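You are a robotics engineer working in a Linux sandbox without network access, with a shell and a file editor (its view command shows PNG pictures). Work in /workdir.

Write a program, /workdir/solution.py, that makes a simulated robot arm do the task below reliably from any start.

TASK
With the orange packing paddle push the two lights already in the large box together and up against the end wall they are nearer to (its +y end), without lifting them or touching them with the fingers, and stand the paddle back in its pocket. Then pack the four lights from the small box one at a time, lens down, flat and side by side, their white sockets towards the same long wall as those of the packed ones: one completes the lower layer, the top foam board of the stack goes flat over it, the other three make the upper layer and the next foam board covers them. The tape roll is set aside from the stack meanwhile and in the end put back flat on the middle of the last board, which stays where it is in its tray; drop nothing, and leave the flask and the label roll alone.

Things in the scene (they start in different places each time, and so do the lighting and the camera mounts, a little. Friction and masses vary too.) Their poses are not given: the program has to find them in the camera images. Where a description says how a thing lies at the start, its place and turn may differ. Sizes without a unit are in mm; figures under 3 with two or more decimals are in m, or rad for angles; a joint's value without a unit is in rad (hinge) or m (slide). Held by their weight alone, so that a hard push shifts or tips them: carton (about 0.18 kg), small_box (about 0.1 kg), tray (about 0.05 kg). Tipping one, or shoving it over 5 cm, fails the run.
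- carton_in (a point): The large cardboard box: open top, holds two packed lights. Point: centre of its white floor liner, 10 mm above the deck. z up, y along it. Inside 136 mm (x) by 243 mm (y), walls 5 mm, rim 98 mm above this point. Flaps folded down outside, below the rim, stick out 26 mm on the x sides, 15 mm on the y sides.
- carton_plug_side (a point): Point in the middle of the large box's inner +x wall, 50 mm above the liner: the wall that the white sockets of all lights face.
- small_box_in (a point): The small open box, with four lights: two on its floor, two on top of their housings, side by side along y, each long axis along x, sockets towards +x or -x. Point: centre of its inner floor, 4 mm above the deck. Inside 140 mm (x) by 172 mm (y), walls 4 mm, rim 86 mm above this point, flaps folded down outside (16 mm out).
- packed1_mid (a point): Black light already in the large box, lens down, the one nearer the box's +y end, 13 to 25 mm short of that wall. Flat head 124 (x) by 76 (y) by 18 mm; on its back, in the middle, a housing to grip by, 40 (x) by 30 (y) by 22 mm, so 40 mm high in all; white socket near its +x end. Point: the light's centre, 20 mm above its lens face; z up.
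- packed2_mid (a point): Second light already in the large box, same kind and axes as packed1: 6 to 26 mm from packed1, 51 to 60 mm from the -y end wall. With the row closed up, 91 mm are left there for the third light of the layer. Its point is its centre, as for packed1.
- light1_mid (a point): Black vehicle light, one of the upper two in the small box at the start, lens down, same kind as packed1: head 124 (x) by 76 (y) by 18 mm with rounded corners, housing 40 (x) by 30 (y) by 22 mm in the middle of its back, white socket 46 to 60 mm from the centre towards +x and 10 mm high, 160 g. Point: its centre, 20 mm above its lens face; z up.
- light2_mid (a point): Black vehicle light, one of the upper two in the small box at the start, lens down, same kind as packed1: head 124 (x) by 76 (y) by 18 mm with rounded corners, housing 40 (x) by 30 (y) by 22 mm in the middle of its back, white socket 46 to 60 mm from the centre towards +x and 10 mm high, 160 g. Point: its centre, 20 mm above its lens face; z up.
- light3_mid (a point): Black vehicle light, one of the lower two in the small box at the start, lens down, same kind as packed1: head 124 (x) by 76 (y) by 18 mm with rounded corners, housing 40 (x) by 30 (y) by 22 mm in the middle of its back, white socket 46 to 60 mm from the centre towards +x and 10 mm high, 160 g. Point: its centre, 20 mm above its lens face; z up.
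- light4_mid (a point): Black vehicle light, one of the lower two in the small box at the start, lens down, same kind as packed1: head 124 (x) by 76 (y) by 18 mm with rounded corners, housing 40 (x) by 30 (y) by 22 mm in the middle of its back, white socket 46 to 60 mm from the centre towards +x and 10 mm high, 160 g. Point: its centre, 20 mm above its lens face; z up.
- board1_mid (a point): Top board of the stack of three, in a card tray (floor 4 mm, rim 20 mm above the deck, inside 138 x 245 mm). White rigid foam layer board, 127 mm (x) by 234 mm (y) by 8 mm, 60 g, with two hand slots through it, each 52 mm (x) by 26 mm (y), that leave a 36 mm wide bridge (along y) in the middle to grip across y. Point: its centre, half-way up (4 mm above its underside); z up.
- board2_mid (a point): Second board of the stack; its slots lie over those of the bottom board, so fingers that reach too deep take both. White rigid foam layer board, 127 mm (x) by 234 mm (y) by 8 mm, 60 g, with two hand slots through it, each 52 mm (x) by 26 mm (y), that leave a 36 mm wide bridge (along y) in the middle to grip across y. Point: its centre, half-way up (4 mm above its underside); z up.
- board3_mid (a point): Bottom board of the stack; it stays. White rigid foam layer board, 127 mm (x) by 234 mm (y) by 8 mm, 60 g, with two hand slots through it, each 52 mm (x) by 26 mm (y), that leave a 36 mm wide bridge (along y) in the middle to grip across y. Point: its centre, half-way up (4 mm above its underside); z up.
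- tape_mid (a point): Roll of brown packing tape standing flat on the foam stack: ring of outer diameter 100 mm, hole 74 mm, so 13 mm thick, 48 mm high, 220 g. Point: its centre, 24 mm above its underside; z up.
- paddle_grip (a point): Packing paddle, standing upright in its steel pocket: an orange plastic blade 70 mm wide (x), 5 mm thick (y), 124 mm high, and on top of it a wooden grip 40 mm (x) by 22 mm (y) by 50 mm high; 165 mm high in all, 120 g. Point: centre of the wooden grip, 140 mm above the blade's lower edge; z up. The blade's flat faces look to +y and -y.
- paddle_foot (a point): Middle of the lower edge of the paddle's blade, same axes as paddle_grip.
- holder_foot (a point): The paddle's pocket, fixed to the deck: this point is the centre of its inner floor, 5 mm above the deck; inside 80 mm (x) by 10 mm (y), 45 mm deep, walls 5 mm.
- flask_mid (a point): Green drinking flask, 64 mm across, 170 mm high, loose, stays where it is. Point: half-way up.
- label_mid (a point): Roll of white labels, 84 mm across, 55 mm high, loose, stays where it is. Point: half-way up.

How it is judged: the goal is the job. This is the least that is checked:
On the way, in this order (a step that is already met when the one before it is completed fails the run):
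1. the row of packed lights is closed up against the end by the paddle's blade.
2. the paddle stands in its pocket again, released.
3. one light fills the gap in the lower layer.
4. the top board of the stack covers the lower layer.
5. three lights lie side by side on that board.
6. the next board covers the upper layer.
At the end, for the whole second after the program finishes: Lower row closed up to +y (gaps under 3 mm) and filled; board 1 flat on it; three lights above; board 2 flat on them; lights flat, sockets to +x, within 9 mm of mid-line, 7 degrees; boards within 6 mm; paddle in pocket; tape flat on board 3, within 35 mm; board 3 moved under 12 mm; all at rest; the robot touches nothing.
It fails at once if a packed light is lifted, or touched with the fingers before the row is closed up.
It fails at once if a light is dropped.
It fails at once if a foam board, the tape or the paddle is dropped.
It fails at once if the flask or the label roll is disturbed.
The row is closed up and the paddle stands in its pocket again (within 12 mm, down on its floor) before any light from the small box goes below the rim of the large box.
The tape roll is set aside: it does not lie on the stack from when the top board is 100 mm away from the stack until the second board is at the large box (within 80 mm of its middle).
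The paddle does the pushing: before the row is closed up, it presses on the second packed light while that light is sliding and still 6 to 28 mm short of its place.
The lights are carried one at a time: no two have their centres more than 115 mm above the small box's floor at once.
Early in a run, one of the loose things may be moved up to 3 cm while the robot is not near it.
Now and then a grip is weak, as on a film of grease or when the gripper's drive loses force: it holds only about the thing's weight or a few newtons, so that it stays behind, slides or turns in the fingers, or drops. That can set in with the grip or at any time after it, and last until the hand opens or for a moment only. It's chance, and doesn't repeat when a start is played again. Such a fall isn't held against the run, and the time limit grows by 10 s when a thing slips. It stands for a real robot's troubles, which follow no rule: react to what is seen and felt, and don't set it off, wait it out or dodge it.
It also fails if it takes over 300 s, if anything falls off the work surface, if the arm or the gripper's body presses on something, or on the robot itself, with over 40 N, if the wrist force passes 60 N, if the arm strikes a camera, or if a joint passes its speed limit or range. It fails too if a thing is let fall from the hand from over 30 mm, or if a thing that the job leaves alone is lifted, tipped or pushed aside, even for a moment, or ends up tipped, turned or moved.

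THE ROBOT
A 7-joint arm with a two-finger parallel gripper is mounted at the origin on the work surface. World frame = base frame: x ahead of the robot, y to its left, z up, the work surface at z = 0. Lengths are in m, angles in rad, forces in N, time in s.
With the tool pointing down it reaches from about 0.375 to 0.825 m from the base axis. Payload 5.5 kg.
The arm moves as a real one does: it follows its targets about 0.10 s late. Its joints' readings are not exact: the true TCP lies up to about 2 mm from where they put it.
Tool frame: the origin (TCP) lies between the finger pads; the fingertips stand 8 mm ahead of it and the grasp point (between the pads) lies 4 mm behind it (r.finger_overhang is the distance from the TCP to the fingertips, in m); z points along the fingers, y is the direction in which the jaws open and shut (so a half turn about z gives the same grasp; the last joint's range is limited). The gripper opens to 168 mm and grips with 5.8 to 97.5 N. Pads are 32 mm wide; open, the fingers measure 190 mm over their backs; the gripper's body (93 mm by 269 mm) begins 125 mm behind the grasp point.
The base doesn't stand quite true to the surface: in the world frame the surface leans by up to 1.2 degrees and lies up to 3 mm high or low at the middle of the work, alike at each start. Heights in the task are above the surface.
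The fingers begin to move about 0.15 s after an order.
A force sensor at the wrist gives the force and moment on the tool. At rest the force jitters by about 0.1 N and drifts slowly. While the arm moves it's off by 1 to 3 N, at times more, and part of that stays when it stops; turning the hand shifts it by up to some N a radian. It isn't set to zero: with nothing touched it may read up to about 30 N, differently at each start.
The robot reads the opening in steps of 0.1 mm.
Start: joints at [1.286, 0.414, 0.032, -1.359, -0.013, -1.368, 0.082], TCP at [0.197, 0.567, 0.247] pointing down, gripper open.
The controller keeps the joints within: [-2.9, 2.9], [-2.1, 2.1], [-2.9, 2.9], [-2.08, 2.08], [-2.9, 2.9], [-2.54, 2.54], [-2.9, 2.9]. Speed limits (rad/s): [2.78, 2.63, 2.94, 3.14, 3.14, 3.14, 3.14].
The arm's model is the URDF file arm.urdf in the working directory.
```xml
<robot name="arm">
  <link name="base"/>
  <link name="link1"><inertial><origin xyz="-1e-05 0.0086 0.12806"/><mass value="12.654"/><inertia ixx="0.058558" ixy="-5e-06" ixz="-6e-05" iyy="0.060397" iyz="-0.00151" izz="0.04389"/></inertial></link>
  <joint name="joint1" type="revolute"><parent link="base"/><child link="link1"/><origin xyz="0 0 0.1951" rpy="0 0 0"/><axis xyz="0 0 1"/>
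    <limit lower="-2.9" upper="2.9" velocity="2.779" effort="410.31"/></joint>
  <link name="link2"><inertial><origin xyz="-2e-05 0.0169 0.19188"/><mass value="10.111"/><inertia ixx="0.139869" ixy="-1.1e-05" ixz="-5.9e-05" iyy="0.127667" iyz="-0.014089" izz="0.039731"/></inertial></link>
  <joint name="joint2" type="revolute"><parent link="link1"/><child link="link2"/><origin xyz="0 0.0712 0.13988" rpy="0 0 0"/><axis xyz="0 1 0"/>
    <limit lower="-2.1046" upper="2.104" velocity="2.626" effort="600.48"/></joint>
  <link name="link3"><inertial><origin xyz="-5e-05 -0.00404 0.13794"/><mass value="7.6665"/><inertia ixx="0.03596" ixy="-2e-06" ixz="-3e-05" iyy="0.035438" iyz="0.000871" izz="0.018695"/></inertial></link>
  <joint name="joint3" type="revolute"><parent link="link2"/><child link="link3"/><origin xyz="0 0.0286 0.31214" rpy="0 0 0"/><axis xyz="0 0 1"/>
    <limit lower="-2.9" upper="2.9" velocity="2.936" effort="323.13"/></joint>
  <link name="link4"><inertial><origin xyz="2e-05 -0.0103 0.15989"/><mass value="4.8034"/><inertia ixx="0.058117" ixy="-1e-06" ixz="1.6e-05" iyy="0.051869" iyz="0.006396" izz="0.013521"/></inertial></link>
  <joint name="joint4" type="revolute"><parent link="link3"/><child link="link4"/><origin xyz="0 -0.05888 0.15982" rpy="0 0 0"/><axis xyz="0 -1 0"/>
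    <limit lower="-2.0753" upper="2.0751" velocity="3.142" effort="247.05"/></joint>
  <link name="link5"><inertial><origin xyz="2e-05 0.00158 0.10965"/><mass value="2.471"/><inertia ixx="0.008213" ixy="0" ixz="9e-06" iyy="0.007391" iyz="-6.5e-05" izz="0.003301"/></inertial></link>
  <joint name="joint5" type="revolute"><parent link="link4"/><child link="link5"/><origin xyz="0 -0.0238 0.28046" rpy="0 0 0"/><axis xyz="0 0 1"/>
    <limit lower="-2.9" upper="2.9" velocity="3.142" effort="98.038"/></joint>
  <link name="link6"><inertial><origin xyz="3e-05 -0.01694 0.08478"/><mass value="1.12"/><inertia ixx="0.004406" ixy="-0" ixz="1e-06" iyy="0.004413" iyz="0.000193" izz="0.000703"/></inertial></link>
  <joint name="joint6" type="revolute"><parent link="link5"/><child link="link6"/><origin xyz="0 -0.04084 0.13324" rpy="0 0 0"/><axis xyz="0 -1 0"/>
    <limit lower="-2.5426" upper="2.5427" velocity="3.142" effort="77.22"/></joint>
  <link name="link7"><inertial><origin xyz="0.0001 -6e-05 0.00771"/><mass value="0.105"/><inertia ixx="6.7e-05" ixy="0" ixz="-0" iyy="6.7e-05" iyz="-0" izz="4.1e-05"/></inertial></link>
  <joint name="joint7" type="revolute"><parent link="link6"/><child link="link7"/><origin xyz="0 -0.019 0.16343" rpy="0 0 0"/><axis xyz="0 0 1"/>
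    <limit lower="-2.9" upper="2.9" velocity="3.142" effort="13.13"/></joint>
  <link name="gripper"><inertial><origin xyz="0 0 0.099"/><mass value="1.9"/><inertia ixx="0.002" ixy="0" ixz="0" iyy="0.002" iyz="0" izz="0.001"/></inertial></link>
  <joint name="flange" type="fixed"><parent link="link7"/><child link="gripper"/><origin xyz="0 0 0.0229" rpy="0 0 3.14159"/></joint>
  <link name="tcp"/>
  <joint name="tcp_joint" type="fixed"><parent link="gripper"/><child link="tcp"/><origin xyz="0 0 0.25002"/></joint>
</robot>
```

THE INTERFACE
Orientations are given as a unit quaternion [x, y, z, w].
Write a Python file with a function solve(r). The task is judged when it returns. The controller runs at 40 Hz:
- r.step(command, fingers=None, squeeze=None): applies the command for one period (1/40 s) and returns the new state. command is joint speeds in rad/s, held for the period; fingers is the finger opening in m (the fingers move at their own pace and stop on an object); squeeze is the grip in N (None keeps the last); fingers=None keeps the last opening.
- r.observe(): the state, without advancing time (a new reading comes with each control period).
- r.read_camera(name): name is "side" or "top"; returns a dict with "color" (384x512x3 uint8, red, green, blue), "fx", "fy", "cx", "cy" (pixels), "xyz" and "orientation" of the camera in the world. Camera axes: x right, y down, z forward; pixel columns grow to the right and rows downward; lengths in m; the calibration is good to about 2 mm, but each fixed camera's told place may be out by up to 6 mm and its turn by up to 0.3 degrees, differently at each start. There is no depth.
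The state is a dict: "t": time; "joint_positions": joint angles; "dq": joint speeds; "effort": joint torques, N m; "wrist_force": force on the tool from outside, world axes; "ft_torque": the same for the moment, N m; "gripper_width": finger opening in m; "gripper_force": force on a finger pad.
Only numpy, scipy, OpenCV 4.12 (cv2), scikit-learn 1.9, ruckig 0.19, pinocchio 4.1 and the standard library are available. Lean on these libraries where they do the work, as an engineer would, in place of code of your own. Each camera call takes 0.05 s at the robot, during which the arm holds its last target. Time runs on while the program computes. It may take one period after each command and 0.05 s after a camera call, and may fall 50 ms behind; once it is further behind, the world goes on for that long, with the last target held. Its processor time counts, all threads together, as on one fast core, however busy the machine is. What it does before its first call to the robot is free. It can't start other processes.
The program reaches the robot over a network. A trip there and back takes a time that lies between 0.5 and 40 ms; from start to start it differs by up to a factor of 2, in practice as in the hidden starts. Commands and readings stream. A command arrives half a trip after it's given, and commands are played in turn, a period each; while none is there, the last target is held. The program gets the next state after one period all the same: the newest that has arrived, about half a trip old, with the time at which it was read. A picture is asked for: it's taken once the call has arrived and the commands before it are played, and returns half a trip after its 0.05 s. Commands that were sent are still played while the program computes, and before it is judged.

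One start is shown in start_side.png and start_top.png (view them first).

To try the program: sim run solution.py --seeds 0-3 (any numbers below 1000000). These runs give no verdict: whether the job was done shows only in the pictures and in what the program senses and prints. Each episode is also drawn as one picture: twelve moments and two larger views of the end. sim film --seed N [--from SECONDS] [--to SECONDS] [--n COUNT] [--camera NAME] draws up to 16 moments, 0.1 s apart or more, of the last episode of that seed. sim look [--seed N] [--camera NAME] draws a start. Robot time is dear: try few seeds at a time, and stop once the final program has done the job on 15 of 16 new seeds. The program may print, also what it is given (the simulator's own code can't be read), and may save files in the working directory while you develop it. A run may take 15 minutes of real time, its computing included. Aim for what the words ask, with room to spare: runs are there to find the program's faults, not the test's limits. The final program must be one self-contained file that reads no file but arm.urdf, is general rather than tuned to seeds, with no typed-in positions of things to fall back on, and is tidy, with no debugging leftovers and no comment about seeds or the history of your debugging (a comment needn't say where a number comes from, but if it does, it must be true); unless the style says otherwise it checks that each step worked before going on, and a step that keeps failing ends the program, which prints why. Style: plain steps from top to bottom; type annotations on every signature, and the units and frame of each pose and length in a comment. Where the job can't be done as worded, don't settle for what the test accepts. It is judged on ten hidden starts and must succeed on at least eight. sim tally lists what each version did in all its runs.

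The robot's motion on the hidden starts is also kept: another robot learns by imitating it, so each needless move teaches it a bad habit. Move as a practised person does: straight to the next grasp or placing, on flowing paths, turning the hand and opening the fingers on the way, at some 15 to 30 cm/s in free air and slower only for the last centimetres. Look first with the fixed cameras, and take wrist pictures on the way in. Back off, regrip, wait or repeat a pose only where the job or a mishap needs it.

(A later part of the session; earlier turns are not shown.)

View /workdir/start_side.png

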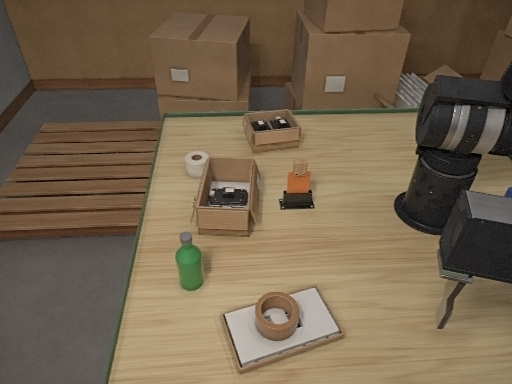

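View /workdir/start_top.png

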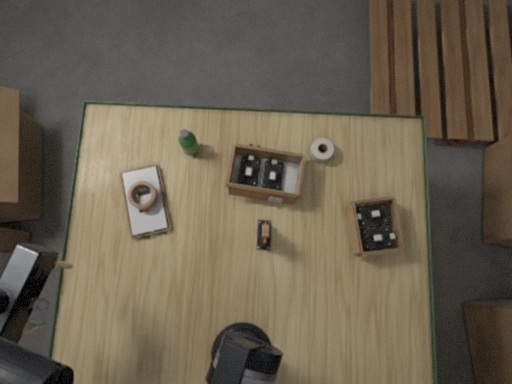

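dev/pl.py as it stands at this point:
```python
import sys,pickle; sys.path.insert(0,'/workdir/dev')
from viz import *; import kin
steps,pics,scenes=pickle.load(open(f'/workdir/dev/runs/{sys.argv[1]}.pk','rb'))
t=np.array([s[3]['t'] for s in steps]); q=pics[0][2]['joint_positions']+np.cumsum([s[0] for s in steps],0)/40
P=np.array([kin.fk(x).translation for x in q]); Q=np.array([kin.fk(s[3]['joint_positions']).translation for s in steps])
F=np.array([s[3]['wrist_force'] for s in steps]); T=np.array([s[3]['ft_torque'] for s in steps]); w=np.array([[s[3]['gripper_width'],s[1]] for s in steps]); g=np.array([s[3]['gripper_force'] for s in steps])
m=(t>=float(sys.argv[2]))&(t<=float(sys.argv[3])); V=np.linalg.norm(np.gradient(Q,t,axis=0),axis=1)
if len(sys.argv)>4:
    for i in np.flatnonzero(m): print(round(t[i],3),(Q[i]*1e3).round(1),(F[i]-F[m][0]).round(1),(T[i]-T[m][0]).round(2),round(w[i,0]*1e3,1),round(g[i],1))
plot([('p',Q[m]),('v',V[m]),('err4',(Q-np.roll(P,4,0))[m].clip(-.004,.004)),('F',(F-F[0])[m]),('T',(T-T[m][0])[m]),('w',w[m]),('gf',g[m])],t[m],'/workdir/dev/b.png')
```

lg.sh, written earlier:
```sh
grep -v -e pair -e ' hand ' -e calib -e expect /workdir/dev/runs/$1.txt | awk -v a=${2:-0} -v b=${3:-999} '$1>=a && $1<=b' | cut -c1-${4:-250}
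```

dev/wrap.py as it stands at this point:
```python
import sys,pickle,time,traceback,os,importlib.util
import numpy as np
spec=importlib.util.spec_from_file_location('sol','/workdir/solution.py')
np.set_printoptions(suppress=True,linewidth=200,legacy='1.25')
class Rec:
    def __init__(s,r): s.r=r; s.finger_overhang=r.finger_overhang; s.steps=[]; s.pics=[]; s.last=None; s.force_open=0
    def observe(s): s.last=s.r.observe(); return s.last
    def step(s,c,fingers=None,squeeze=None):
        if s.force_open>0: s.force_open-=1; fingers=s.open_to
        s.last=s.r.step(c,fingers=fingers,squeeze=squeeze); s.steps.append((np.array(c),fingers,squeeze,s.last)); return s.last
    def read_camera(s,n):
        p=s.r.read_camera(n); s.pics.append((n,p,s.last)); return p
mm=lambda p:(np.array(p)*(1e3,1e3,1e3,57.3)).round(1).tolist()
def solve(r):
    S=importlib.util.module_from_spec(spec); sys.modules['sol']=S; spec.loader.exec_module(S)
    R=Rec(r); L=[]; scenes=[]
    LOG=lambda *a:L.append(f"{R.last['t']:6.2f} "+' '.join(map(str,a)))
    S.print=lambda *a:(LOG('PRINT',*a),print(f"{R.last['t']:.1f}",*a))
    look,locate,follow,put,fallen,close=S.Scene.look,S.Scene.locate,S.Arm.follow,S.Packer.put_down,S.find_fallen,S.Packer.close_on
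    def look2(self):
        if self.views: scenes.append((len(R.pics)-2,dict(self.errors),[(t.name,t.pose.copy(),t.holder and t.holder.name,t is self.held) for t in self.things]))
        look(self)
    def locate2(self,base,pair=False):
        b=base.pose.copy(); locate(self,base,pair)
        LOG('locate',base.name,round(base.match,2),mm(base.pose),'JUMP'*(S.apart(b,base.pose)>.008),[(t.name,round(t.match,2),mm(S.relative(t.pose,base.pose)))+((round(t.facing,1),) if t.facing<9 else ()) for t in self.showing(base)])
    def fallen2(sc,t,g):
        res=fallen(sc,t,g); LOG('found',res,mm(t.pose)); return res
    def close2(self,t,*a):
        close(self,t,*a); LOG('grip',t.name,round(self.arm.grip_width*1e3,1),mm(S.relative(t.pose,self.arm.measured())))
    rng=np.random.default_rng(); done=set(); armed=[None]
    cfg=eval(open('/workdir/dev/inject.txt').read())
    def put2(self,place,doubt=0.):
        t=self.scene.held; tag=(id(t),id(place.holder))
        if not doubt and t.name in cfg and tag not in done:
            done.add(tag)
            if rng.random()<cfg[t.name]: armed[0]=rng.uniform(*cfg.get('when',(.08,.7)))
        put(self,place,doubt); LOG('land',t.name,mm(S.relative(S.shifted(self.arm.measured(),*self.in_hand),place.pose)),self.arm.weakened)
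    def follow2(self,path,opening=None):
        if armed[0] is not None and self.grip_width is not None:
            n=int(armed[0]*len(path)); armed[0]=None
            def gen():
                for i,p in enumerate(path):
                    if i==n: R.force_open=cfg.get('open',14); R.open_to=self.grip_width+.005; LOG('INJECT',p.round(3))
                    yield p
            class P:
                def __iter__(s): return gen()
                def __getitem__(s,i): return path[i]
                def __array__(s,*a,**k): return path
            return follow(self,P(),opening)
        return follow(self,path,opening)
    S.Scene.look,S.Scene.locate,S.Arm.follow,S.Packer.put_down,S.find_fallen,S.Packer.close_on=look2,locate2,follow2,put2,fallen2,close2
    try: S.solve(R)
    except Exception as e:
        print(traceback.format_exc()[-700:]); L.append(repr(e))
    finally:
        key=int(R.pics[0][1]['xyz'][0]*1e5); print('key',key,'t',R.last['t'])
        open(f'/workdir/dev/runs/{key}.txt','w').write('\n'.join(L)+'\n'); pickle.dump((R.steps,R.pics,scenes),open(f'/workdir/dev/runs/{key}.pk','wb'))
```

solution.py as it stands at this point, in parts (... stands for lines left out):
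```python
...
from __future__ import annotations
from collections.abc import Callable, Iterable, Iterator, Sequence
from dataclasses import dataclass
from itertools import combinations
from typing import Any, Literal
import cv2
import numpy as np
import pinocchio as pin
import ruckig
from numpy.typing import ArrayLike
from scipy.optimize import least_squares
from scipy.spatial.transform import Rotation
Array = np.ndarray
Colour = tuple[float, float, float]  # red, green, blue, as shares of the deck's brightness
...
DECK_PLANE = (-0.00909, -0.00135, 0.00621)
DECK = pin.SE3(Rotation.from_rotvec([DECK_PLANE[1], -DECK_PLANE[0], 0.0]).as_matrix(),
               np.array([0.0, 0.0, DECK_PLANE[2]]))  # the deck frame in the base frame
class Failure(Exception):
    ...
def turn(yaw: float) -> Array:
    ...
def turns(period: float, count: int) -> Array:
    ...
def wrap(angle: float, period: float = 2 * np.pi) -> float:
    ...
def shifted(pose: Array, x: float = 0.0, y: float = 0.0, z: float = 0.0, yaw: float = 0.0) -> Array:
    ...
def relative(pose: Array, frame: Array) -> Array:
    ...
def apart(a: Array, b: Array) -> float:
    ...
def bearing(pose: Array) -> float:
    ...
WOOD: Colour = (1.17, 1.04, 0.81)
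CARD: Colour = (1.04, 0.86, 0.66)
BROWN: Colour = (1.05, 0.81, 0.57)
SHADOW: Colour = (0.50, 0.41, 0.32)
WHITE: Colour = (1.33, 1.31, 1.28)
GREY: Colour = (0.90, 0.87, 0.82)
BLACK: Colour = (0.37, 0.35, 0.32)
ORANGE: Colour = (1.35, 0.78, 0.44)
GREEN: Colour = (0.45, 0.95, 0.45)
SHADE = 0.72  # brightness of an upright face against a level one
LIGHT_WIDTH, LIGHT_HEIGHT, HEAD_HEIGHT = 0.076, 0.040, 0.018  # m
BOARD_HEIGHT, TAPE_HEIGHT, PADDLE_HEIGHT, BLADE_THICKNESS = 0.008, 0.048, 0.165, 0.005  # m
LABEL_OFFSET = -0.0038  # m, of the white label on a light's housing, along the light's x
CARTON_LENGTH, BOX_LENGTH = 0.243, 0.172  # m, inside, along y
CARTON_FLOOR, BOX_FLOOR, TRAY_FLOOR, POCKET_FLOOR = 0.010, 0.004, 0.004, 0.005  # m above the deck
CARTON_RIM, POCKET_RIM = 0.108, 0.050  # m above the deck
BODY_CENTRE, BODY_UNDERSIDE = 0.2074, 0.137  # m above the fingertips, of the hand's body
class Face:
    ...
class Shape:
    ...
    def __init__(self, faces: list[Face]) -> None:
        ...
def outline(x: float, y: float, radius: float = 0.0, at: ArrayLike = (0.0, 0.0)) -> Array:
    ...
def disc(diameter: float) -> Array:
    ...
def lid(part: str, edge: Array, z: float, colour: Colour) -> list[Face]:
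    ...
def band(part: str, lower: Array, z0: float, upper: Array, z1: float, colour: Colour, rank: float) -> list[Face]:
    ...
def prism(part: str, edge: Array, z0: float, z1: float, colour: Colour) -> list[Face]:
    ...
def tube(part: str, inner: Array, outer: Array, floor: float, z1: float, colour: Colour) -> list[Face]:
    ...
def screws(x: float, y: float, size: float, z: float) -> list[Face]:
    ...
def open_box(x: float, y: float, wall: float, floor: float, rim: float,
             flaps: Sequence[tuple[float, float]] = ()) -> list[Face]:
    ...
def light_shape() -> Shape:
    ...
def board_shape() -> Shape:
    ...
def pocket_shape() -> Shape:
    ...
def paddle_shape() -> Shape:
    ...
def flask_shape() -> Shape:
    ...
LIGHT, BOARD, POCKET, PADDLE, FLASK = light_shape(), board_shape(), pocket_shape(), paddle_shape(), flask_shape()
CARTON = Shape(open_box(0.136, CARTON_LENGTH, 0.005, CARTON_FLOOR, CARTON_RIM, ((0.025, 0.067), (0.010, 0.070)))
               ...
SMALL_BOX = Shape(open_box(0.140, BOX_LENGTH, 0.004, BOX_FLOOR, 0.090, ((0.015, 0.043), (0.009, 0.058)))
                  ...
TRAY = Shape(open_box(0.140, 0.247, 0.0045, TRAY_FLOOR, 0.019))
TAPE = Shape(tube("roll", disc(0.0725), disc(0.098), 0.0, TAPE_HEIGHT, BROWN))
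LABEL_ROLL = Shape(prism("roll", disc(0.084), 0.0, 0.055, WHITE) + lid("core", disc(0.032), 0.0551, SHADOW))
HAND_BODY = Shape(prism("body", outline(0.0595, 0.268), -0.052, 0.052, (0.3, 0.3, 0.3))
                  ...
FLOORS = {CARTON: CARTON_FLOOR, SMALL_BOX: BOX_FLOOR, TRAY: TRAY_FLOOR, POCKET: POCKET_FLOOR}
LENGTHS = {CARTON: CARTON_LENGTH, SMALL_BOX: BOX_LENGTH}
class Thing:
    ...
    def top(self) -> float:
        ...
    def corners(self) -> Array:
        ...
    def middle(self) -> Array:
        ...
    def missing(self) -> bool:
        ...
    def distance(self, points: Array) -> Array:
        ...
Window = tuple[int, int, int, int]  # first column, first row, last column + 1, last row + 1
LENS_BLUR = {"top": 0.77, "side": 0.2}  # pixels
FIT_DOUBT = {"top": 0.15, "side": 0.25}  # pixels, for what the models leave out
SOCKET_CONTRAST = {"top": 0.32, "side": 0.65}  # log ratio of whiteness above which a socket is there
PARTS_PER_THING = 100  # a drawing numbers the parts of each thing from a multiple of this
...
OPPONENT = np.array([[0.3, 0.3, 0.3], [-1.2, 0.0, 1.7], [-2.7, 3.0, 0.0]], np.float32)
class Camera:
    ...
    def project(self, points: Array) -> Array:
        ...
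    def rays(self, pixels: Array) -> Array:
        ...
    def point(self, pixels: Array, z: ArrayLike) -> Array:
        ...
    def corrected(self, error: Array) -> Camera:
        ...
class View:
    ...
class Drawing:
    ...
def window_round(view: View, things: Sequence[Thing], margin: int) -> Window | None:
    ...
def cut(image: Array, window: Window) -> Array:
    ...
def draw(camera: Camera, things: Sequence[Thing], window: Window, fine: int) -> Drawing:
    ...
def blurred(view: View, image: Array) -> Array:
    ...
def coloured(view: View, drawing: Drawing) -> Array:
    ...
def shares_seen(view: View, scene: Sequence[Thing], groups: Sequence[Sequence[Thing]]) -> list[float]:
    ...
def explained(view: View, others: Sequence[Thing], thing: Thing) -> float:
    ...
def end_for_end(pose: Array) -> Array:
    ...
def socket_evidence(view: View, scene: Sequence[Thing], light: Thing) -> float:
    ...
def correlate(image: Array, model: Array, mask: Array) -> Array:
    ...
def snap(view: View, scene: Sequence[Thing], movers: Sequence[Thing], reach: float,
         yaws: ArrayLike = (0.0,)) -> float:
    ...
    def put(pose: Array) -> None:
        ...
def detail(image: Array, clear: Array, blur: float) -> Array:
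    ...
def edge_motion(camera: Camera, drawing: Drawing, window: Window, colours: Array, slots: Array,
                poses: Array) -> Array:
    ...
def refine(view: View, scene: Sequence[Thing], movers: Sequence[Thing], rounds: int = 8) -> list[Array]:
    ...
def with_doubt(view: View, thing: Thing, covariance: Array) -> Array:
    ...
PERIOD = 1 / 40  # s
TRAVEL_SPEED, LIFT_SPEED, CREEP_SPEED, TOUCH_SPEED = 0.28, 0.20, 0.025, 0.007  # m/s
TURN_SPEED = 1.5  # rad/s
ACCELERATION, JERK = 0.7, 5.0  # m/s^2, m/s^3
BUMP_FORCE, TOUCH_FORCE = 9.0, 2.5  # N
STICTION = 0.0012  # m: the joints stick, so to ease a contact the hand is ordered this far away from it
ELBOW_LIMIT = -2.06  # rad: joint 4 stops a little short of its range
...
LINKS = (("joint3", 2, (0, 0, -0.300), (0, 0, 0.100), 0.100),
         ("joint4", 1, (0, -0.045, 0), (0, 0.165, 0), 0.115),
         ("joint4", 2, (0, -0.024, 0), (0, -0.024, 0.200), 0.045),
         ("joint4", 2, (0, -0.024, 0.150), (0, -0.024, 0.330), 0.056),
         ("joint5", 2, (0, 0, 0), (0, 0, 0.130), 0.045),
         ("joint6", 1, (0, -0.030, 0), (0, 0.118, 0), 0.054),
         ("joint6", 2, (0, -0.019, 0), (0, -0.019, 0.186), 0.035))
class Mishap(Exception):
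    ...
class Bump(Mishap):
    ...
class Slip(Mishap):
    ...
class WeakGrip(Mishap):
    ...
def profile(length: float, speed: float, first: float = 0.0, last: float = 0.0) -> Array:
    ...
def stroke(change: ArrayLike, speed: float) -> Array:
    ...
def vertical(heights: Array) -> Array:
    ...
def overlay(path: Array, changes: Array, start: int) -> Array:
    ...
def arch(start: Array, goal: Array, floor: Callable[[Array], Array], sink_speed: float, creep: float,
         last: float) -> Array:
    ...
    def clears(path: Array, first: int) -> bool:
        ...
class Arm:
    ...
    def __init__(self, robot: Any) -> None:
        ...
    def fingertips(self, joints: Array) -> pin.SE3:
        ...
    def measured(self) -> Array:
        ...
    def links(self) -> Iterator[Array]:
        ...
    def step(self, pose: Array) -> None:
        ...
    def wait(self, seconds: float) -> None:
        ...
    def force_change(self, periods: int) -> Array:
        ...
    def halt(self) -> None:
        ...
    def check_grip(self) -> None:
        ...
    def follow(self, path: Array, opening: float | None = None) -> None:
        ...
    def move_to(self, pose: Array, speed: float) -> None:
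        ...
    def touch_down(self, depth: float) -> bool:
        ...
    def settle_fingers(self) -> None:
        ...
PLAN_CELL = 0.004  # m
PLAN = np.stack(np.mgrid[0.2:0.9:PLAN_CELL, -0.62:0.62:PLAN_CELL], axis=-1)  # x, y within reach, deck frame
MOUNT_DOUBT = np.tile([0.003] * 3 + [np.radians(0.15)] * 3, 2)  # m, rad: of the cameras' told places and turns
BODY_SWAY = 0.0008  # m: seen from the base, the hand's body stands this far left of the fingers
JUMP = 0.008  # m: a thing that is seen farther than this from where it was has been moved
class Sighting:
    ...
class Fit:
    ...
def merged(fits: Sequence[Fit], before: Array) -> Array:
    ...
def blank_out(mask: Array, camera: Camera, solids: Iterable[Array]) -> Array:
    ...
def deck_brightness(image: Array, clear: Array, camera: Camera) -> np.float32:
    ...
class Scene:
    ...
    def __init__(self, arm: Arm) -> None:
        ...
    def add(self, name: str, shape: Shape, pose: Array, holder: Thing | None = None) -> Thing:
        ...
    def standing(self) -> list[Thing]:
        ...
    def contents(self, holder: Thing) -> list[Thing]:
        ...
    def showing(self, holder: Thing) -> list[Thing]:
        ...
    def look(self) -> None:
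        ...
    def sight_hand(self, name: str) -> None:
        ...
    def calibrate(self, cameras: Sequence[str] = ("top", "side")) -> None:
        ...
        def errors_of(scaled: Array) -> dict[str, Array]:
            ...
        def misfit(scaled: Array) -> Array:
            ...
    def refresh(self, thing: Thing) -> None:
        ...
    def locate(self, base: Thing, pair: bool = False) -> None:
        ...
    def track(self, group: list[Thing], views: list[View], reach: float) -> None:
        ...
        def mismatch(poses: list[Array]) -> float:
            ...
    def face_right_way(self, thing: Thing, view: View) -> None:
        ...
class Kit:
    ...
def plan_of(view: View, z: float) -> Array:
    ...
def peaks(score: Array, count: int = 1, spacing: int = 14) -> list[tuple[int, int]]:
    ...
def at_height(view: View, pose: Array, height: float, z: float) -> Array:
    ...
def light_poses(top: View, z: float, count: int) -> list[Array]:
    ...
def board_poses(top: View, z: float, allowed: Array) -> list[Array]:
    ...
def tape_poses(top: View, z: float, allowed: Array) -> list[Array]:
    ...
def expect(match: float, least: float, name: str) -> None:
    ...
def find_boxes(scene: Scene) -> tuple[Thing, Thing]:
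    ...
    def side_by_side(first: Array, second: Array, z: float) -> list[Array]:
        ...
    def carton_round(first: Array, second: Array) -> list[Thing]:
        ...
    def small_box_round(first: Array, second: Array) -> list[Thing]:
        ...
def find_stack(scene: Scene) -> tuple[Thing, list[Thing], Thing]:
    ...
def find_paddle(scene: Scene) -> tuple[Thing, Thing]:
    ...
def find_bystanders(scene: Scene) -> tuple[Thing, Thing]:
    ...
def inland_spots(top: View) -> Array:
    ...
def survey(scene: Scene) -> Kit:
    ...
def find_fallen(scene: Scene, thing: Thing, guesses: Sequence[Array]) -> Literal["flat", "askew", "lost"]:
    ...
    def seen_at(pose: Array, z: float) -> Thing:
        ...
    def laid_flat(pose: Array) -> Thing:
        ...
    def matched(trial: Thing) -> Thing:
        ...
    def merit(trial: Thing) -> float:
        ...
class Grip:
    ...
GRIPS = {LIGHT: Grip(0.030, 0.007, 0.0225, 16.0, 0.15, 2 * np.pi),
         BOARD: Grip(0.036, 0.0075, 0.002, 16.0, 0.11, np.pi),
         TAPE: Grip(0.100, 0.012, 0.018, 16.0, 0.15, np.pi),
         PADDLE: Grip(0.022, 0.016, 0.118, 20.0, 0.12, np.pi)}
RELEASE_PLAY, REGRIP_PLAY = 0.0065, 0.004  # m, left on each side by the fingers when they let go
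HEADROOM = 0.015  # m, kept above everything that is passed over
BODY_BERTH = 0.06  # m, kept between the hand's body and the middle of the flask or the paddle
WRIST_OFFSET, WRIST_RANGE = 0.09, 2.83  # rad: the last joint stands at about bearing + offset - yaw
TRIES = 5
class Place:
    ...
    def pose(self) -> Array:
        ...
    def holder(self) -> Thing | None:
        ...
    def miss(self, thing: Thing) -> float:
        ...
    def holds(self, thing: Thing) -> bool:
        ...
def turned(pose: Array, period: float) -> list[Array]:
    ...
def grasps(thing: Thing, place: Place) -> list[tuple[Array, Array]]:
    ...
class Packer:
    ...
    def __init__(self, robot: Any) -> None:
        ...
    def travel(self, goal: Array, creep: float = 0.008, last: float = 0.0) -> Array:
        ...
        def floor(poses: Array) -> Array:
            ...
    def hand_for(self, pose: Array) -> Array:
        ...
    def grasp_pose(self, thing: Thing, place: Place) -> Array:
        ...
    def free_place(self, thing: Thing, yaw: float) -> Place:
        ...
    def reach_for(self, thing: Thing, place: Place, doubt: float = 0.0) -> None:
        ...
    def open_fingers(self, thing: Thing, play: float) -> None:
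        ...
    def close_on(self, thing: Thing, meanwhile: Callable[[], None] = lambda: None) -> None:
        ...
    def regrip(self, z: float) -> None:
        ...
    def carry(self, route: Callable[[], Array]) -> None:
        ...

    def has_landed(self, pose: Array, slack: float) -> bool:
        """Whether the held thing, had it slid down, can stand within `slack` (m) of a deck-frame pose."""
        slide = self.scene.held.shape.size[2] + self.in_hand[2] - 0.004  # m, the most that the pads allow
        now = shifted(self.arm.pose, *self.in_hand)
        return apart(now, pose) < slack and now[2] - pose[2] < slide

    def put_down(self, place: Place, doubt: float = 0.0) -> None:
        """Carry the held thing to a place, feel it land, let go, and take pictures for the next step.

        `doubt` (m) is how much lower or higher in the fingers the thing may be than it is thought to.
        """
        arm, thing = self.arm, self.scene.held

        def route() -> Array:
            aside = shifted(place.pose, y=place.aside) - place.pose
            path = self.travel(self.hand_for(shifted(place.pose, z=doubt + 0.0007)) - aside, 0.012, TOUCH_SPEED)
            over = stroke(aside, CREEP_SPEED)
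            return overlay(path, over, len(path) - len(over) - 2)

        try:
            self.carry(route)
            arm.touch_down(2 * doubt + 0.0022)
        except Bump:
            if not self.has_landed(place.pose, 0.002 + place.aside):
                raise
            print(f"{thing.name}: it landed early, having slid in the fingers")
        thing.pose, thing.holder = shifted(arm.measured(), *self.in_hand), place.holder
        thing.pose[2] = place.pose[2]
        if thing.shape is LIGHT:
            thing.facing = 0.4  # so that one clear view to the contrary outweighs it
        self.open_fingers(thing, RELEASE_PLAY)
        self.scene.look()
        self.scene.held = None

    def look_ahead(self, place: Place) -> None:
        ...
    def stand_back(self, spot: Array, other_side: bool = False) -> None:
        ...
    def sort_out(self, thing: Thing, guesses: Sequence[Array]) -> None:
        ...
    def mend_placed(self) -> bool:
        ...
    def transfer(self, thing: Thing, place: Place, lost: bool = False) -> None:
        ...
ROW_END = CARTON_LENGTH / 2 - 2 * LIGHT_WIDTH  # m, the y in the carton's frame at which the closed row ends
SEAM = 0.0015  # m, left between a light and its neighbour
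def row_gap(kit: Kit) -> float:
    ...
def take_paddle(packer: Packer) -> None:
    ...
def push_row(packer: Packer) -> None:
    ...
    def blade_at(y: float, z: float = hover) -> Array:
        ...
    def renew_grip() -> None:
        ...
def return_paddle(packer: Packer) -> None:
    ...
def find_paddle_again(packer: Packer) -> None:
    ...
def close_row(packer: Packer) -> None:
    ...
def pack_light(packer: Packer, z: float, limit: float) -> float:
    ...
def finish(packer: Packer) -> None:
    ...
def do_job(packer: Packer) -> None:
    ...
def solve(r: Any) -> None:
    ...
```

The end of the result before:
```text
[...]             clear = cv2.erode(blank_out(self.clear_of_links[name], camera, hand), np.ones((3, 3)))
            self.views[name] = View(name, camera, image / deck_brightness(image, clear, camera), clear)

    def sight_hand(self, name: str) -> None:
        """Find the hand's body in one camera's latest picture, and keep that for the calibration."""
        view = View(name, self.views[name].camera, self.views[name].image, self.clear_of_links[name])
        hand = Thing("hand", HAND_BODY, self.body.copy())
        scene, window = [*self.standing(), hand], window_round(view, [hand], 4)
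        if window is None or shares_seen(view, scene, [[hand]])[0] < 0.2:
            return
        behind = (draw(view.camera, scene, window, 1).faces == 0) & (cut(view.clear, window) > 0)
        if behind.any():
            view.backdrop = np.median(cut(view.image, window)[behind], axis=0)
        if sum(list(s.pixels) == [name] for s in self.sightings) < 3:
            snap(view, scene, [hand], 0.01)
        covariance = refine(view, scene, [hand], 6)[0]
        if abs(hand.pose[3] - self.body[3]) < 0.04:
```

```bash
cd /workdir; python3 - <<'E'
s=open('solution.py').read()
old='''            print(f"{thing.name}: it landed early, having slid in the fingers")
'''
new='''            print(f"{thing.name}: it landed early, having slid in the fingers")
            if place.aside and apart(arm.pose, self.hand_for(place.pose)) > 0.001:
                self.move_over(place)
'''
assert old in s
s=s.replace(old,new)
old='''    def put_down(self, place: Place, doubt: float = 0.0) -> None:
'''
new='''    def move_over(self, place: Place) -> None:
        """Ease the held thing off what it stands on, bring it over its place, and feel it land again."""
        arm, ease = self.arm, 0.0025  # m
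        arm.move_to(shifted(arm.pose, z=ease), CREEP_SPEED)
        arm.move_to(np.r_[self.hand_for(place.pose)[:2], arm.pose[2:]], CREEP_SPEED)
        arm.touch_down(ease + 2 * STICTION)

'''+old
s=s.replace(old,new)
open('solution.py','w').write(s)
w=open('dev/wrap.py').read()
w=w.replace("        put(self,place,doubt); LOG","        if t.name=='light' and not doubt and rng.random()<cfg.get('slide',0): d=rng.uniform(.004,.009); self.in_hand[2]+=d; LOG('FAKE SLIDE',d)\n        put(self,place,doubt); LOG")
open('dev/wrap.py','w').write(w)
E
echo "{'slide':.7,'board':.5,'tape':.5,'when':(.6,.72)}" > dev/inject.txt; sim run dev/wrap.py --seeds 19-20; echo '{}' > dev/inject.txt
```

```text
seed 19: ran (79.26 s, 3.41 s of it while the program computed)
  peaks (forces smoothed over 0.04 s; joint_speed as a share of its limit): {'wrist_N': 27.57, 'joint_speed': 0.55}
  printed:
    28.9 tape: it landed early, having slid in the fingers
    40.1 light: the grip is weak
    43.9 light: it landed early, having slid in the fingers
    53.0 light: it landed early, having slid in the fingers
    76.3 tape: it landed early, having slid in the fingers
    77.8 Done. Seen off their places, in mm: row 0.9, light 1.6, tape 2.1, board 1.7, light 0.7, light 1.4, light 0.2, board 0.4
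    key 29677 t 77.775
seed 20: ran (90.36 s, 4.76 s of it while the program computed)
  peaks (forces smoothed over 0.04 s; joint_speed as a share of its limit): {'wrist_N': 27.58, 'joint_speed': 0.56}
  printed:
    24.5 light: it landed early, having slid in the fingers
    38.8 board: it slipped out of the fingers
    51.0 light: it landed early, having slid in the fingers
    70.2 light: it landed early, having slid in the fingers
    78.6 board: it slipped out of the fingers
    87.3 tape: it landed early, having slid in the fingers
    88.9 Done. Seen off their places, in mm: row 1.0, light 2.4, tape 1.1, board 4.8, light 1.7, light 1.6, light 2.0, board 3.9
    key 29564 t 88.8583
seed 19 drawn, picture: /workdir/pics/film_59_19.png
seed 20 drawn, picture: /workdir/pics/film_59_20.png
2 run
```

```bash
cd /workdir; for k in 29677 29564; do sh dev/lg.sh $k 0 100 200 | grep -E "FAKE|INJECT|PRINT|land|found"; echo; done; python3 dev/pl.py 29564 23.8 26.2 p | awk 'NR%2==0'; sim tally | tail -30
```

View /workdir/pics/film_59_20.png

```text
 14.76 land paddle [0.7, 0.2, -0.0, 0.0] False
 22.73 land light [0.4, -0.5, 0.5, -0.0] False
 28.12 INJECT [ 0.5   -0.47   0.039 -1.538]
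 28.95 PRINT tape: it landed early, having slid in the fingers
 29.10 land tape [-0.9, -0.1, 7.3, 0.1] True
 35.98 land board [1.0, -0.1, 0.3, 180.0] False
 40.08 PRINT light: the grip is weak
 40.63 FAKE SLIDE 0.008781737760986992
 43.91 PRINT light: it landed early, having slid in the fingers
 45.41 land light [0.4, 0.2, 8.2, -0.1] False
 49.54 FAKE SLIDE 0.008868335055268357
 52.99 PRINT light: it landed early, having slid in the fingers
 54.52 land light [0.3, -0.1, 8.7, -0.1] False
 62.82 land light [0.5, -0.4, 0.3, -0.0] False
 69.99 land board [0.6, 0.4, 0.4, -180.0] False
 75.45 INJECT [ 0.435 -0.332  0.051 -1.532]
 76.28 PRINT tape: it landed early, having slid in the fingers
 76.42 land tape [-0.8, -0.8, 7.0, -0.1] True
 77.78 PRINT Done. Seen off their places, in mm: row 0.9, light 1.6, tape 2.1, board 1.7, light 0.7, light 1.4, light 0.2, board 0.4

 15.31 land paddle [0.6, -0.5, 0.0, -0.0] False
 20.07 FAKE SLIDE 0.007622531559132678
 24.54 PRINT light: it landed early, having slid in the fingers
 26.04 land light [0.4, -0.2, 7.5, -0.2] False
 32.58 land tape [-0.2, -0.4, 0.4, 0.0] False
 37.94 INJECT [ 0.64  -0.064  0.135  0.005]
 38.79 PRINT board: it slipped out of the fingers
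 41.82 found flat [639.4, -68.1, 50.1, 0.4]
 47.37 FAKE SLIDE 0.00897456028600262
 51.02 PRINT light: it landed early, having slid in the fingers
 52.57 land light [0.4, -0.3, 9.0, -0.1] False
 61.23 land light [0.4, 0.5, 0.5, 0.1] False
 65.72 FAKE SLIDE 0.0048253273928541
 70.19 PRINT light: it landed early, having slid in the fingers
 71.64 land light [0.3, -0.4, 5.0, -0.2] False
 77.73 INJECT [ 0.639 -0.064  0.148  0.005]
 78.58 PRINT board: it slipped out of the fingers
 81.51 found flat [640.2, -66.8, 98.1, 0.2]
 86.50 INJECT [ 0.468 -0.406  0.068  1.481]
 87.35 PRINT tape: it landed early, having slid in the fingers
 87.50 land tape [-0.4, -0.5, 10.0, -0.1] True
 88.86 PRINT Done. Seen off their places, in mm: row 1.0, light 2.4, tape 1.1, board 4.8, light 1.7, light 1.6, light 2.0, board 3.9

23.842 [ 639.7 -139.8   57.2] [ 0.4 -0.6  0.9] [0.   0.01 0.  ] 29.9 16.0
23.892 [ 639.4 -139.8   53.2] [-0.6  0.2 -0.4] [0.01 0.02 0.  ] 29.9 16.0
23.942 [ 639.5 -139.8   50.7] [-0.4  0.1  0.3] [0.01 0.02 0.  ] 29.9 16.0
23.992 [ 639.9 -139.9   49.5] [-0.2  0.1  0.2] [0.01 0.01 0.  ] 29.9 16.0
24.042 [ 640.5 -140.    49. ] [0.4 0.5 0.7] [ 0.   -0.01 -0.  ] 29.9 16.0
24.092 [ 641.  -140.1   48.5] [ 0.3 -0.1  1.4] [-0.   -0.01 -0.  ] 29.9 16.0
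24.142 [ 641.3 -140.1   47.7] [ 0.2 -0.2  1.7] [ 0.   -0.03  0.  ] 29.9 16.0
24.192 [ 641.2 -140.1   46.6] [0.6 0.1 1.1] [-0.05 -0.01  0.  ] 29.9 16.0
24.242 [ 640.9 -139.6   45.2] [ 0.  -0.3  1.5] [-0.07 -0.    0.01] 29.9 16.0
24.292 [ 640.9 -139.5   44.5] [-1.4 -3.9 33. ] [-1.32  0.59 -0.07] 29.9 16.0
24.342 [ 640.9 -139.5   44.5] [-2.6  2.  21.9] [ 0.52  0.76 -0.13] 29.9 16.0
24.392 [ 641.1 -139.5   44.5] [-0.4  0.3  1.9] [0.03 0.13 0.01] 29.9 16.0
24.442 [ 641.2 -139.5   44.6] [0.6 0.3 1.2] [-0.01 -0.07  0.  ] 29.9 16.0
24.492 [ 640.9 -139.5   44.8] [-0.2  0.7  1.2] [ 0.    0.03 -0.  ] 29.9 16.0
24.542 [ 640.7 -139.5   45.1] [-0.6  0.2  1.2] [ 0.01  0.03 -0.01] 29.9 16.0
24.592 [ 640.8 -139.5   45.4] [-0.4  0.4  1.6] [ 0.01  0.01 -0.01] 29.9 16.0
24.642 [ 641.  -139.5   45.7] [-0.2  0.7  1. ] [ 0.01 -0.01 -0.01] 29.9 16.0
24.692 [ 641.  -139.5   46. ] [-0.1  0.5  1.5] [-0.02 -0.01  0.  ] 29.9 16.0
24.742 [ 640.9 -139.3   46.3] [-0.1  0.4  1.4] [ 0.02  0.   -0.  ] 29.9 16.0
24.792 [ 640.8 -139.2   46.6] [-0.3  0.3  1.4] [0.02 0.01 0.  ] 29.9 16.0
24.842 [ 640.7 -139.1   46.8] [0.2 0.7 1.1] [ 0.02 -0.   -0.  ] 29.9 16.0
24.892 [ 640.7 -139.3   47. ] [-0.1  0.5  1.3] [ 0.01 -0.01 -0.  ] 29.9 16.0
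24.942 [ 640.6 -139.4   47. ] [-0.4  0.1  1.3] [-0.01  0.02 -0.01] 29.9 16.0
24.992 [ 640.7 -139.3   47.1] [-0.2  0.1  1. ] [ 0.01  0.01 -0.  ] 29.9 16.0
25.042 [ 640.9 -139.2   47.6] [-0.8  0.3  0.8] [ 0.02  0.01 -0.  ] 29.9 16.0
25.092 [ 641.2 -139.3   48.3] [-0.5  0.5  1.2] [-0.02  0.01 -0.  ] 29.9 16.0
25.142 [ 641.5 -139.    49.2] [ 0.1 -0.   1.4] [-0.04 -0.03  0.  ] 29.9 16.0
25.192 [ 641.4 -138.2   49.7] [0.3 0.5 1.3] [-0.   -0.01 -0.  ] 29.9 16.0
25.242 [ 640.9 -137.3   49.8] [-0.2  0.5  1.7] [ 0.03 -0.   -0.  ] 29.9 16.0
25.292 [ 640.5 -136.4   49.7] [0.3 0.5 1.3] [0.05 0.   0.  ] 29.9 16.0
25.342 [ 640.  -135.7   49.4] [0.3 0.6 0.8] [0.04 0.01 0.01] 29.9 16.0
25.392 [ 639.6 -135.3   49.2] [-0.   0.1  1. ] [0.02 0.01 0.  ] 29.9 16.0
25.442 [ 639.5 -135.1   49. ] [-0.2 -0.   1.1] [0.02 0.03 0.  ] 29.9 16.0
25.492 [ 639.9 -135.    48.8] [0.1 0.2 1.5] [ 0.01 -0.   -0.  ] 29.9 16.0
25.542 [ 640.2 -134.8   48.6] [0.4 0.5 0.9] [ 0.01 -0.01 -0.  ] 29.9 16.0
25.592 [ 640.5 -134.7   48.5] [-0.1  0.2  1.2] [ 0.02 -0.   -0.  ] 29.9 16.0
25.642 [ 640.7 -134.7   48.3] [-0.2  0.1  1.1] [ 0.01  0.01 -0.  ] 29.9 16.0
25.692 [ 640.9 -134.6   48.2] [0.  0.4 1.2] [0.02 0.01 0.01] 29.9 16.0
25.742 [ 641.  -134.6   47.9] [0.1 0.4 1.4] [ 0.01 -0.    0.  ] 29.9 16.0
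25.792 [ 641.  -134.5   47.4] [0.1 0.2 1.9] [ 0.   -0.01  0.01] 29.9 16.0
25.842 [ 640.9 -134.5   46.7] [0.3 0.1 1. ] [0.01 0.   0.  ] 29.9 16.0
25.892 [ 640.7 -134.5   45.9] [0.3 0.  1.5] [0.   0.01 0.  ] 29.9 16.0
25.942 [ 640.6 -134.4   45.2] [0.2 0.4 1.8] [-0.01  0.   -0.  ] 29.9 16.0
25.992 [ 640.4 -134.4   44.6] [0.1 0.9 3.3] [0.09 0.06 0.01] 29.9 16.0
26.042 [ 640.3 -134.3   44.5] [-1.2  2.6 18.6] [ 0.51  0.35 -0.02] 29.9 16.0
version 1, dev/cap.py: 2 runs, on seeds 0-1; peak wrist force 0 N, highest fall 0 mm, largest shift of a thing to be left alone 0 mm
version 2, dev/cap.py: 24 runs, on seeds 0-23; peak wrist force 0 N, highest fall 0 mm, largest shift of a thing to be left alone 0 mm
version 3, dev/probe1.py: 1 runs, on seeds 0; peak wrist force 62 N, highest fall 0 mm, largest shift of a thing to be left alone 3 mm
version 4, dev/probe1.py: 1 runs, on seeds 0; peak wrist force 26 N, highest fall 0 mm, largest shift of a thing to be left alone 4 mm
version 5, dev/probe2.py: 5 runs, on seeds 1-5; peak wrist force 21 N, highest fall 0 mm, largest shift of a thing to be left alone 4 mm
version 6, dev/wrap.py: 5 runs, on seeds 0-3; peak wrist force 27 N, highest fall 0 mm, largest shift of a thing to be left alone 6 mm
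version 7, dev/wrap.py: 11 runs, on seeds 3-12; peak wrist force 30 N, highest fall 152 mm, largest shift of a thing to be left alone 14 mm
version 8, dev/wrap.py: 4 runs, on seeds 11-14; peak wrist force 37 N, highest fall 106 mm, largest shift of a thing to be left alone 4 mm
version 9, dev/wrap.py: 4 runs, on seeds 15-18; peak wrist force 25 N, highest fall 0 mm, largest shift of a thing to be left alone 6 mm
version 10, dev/wrap.py: 2 runs, on seeds 19-20; peak wrist force 28 N, highest fall 50 mm, largest shift of a thing to be left alone 6 mm
The program as it stands hasn't run.
```

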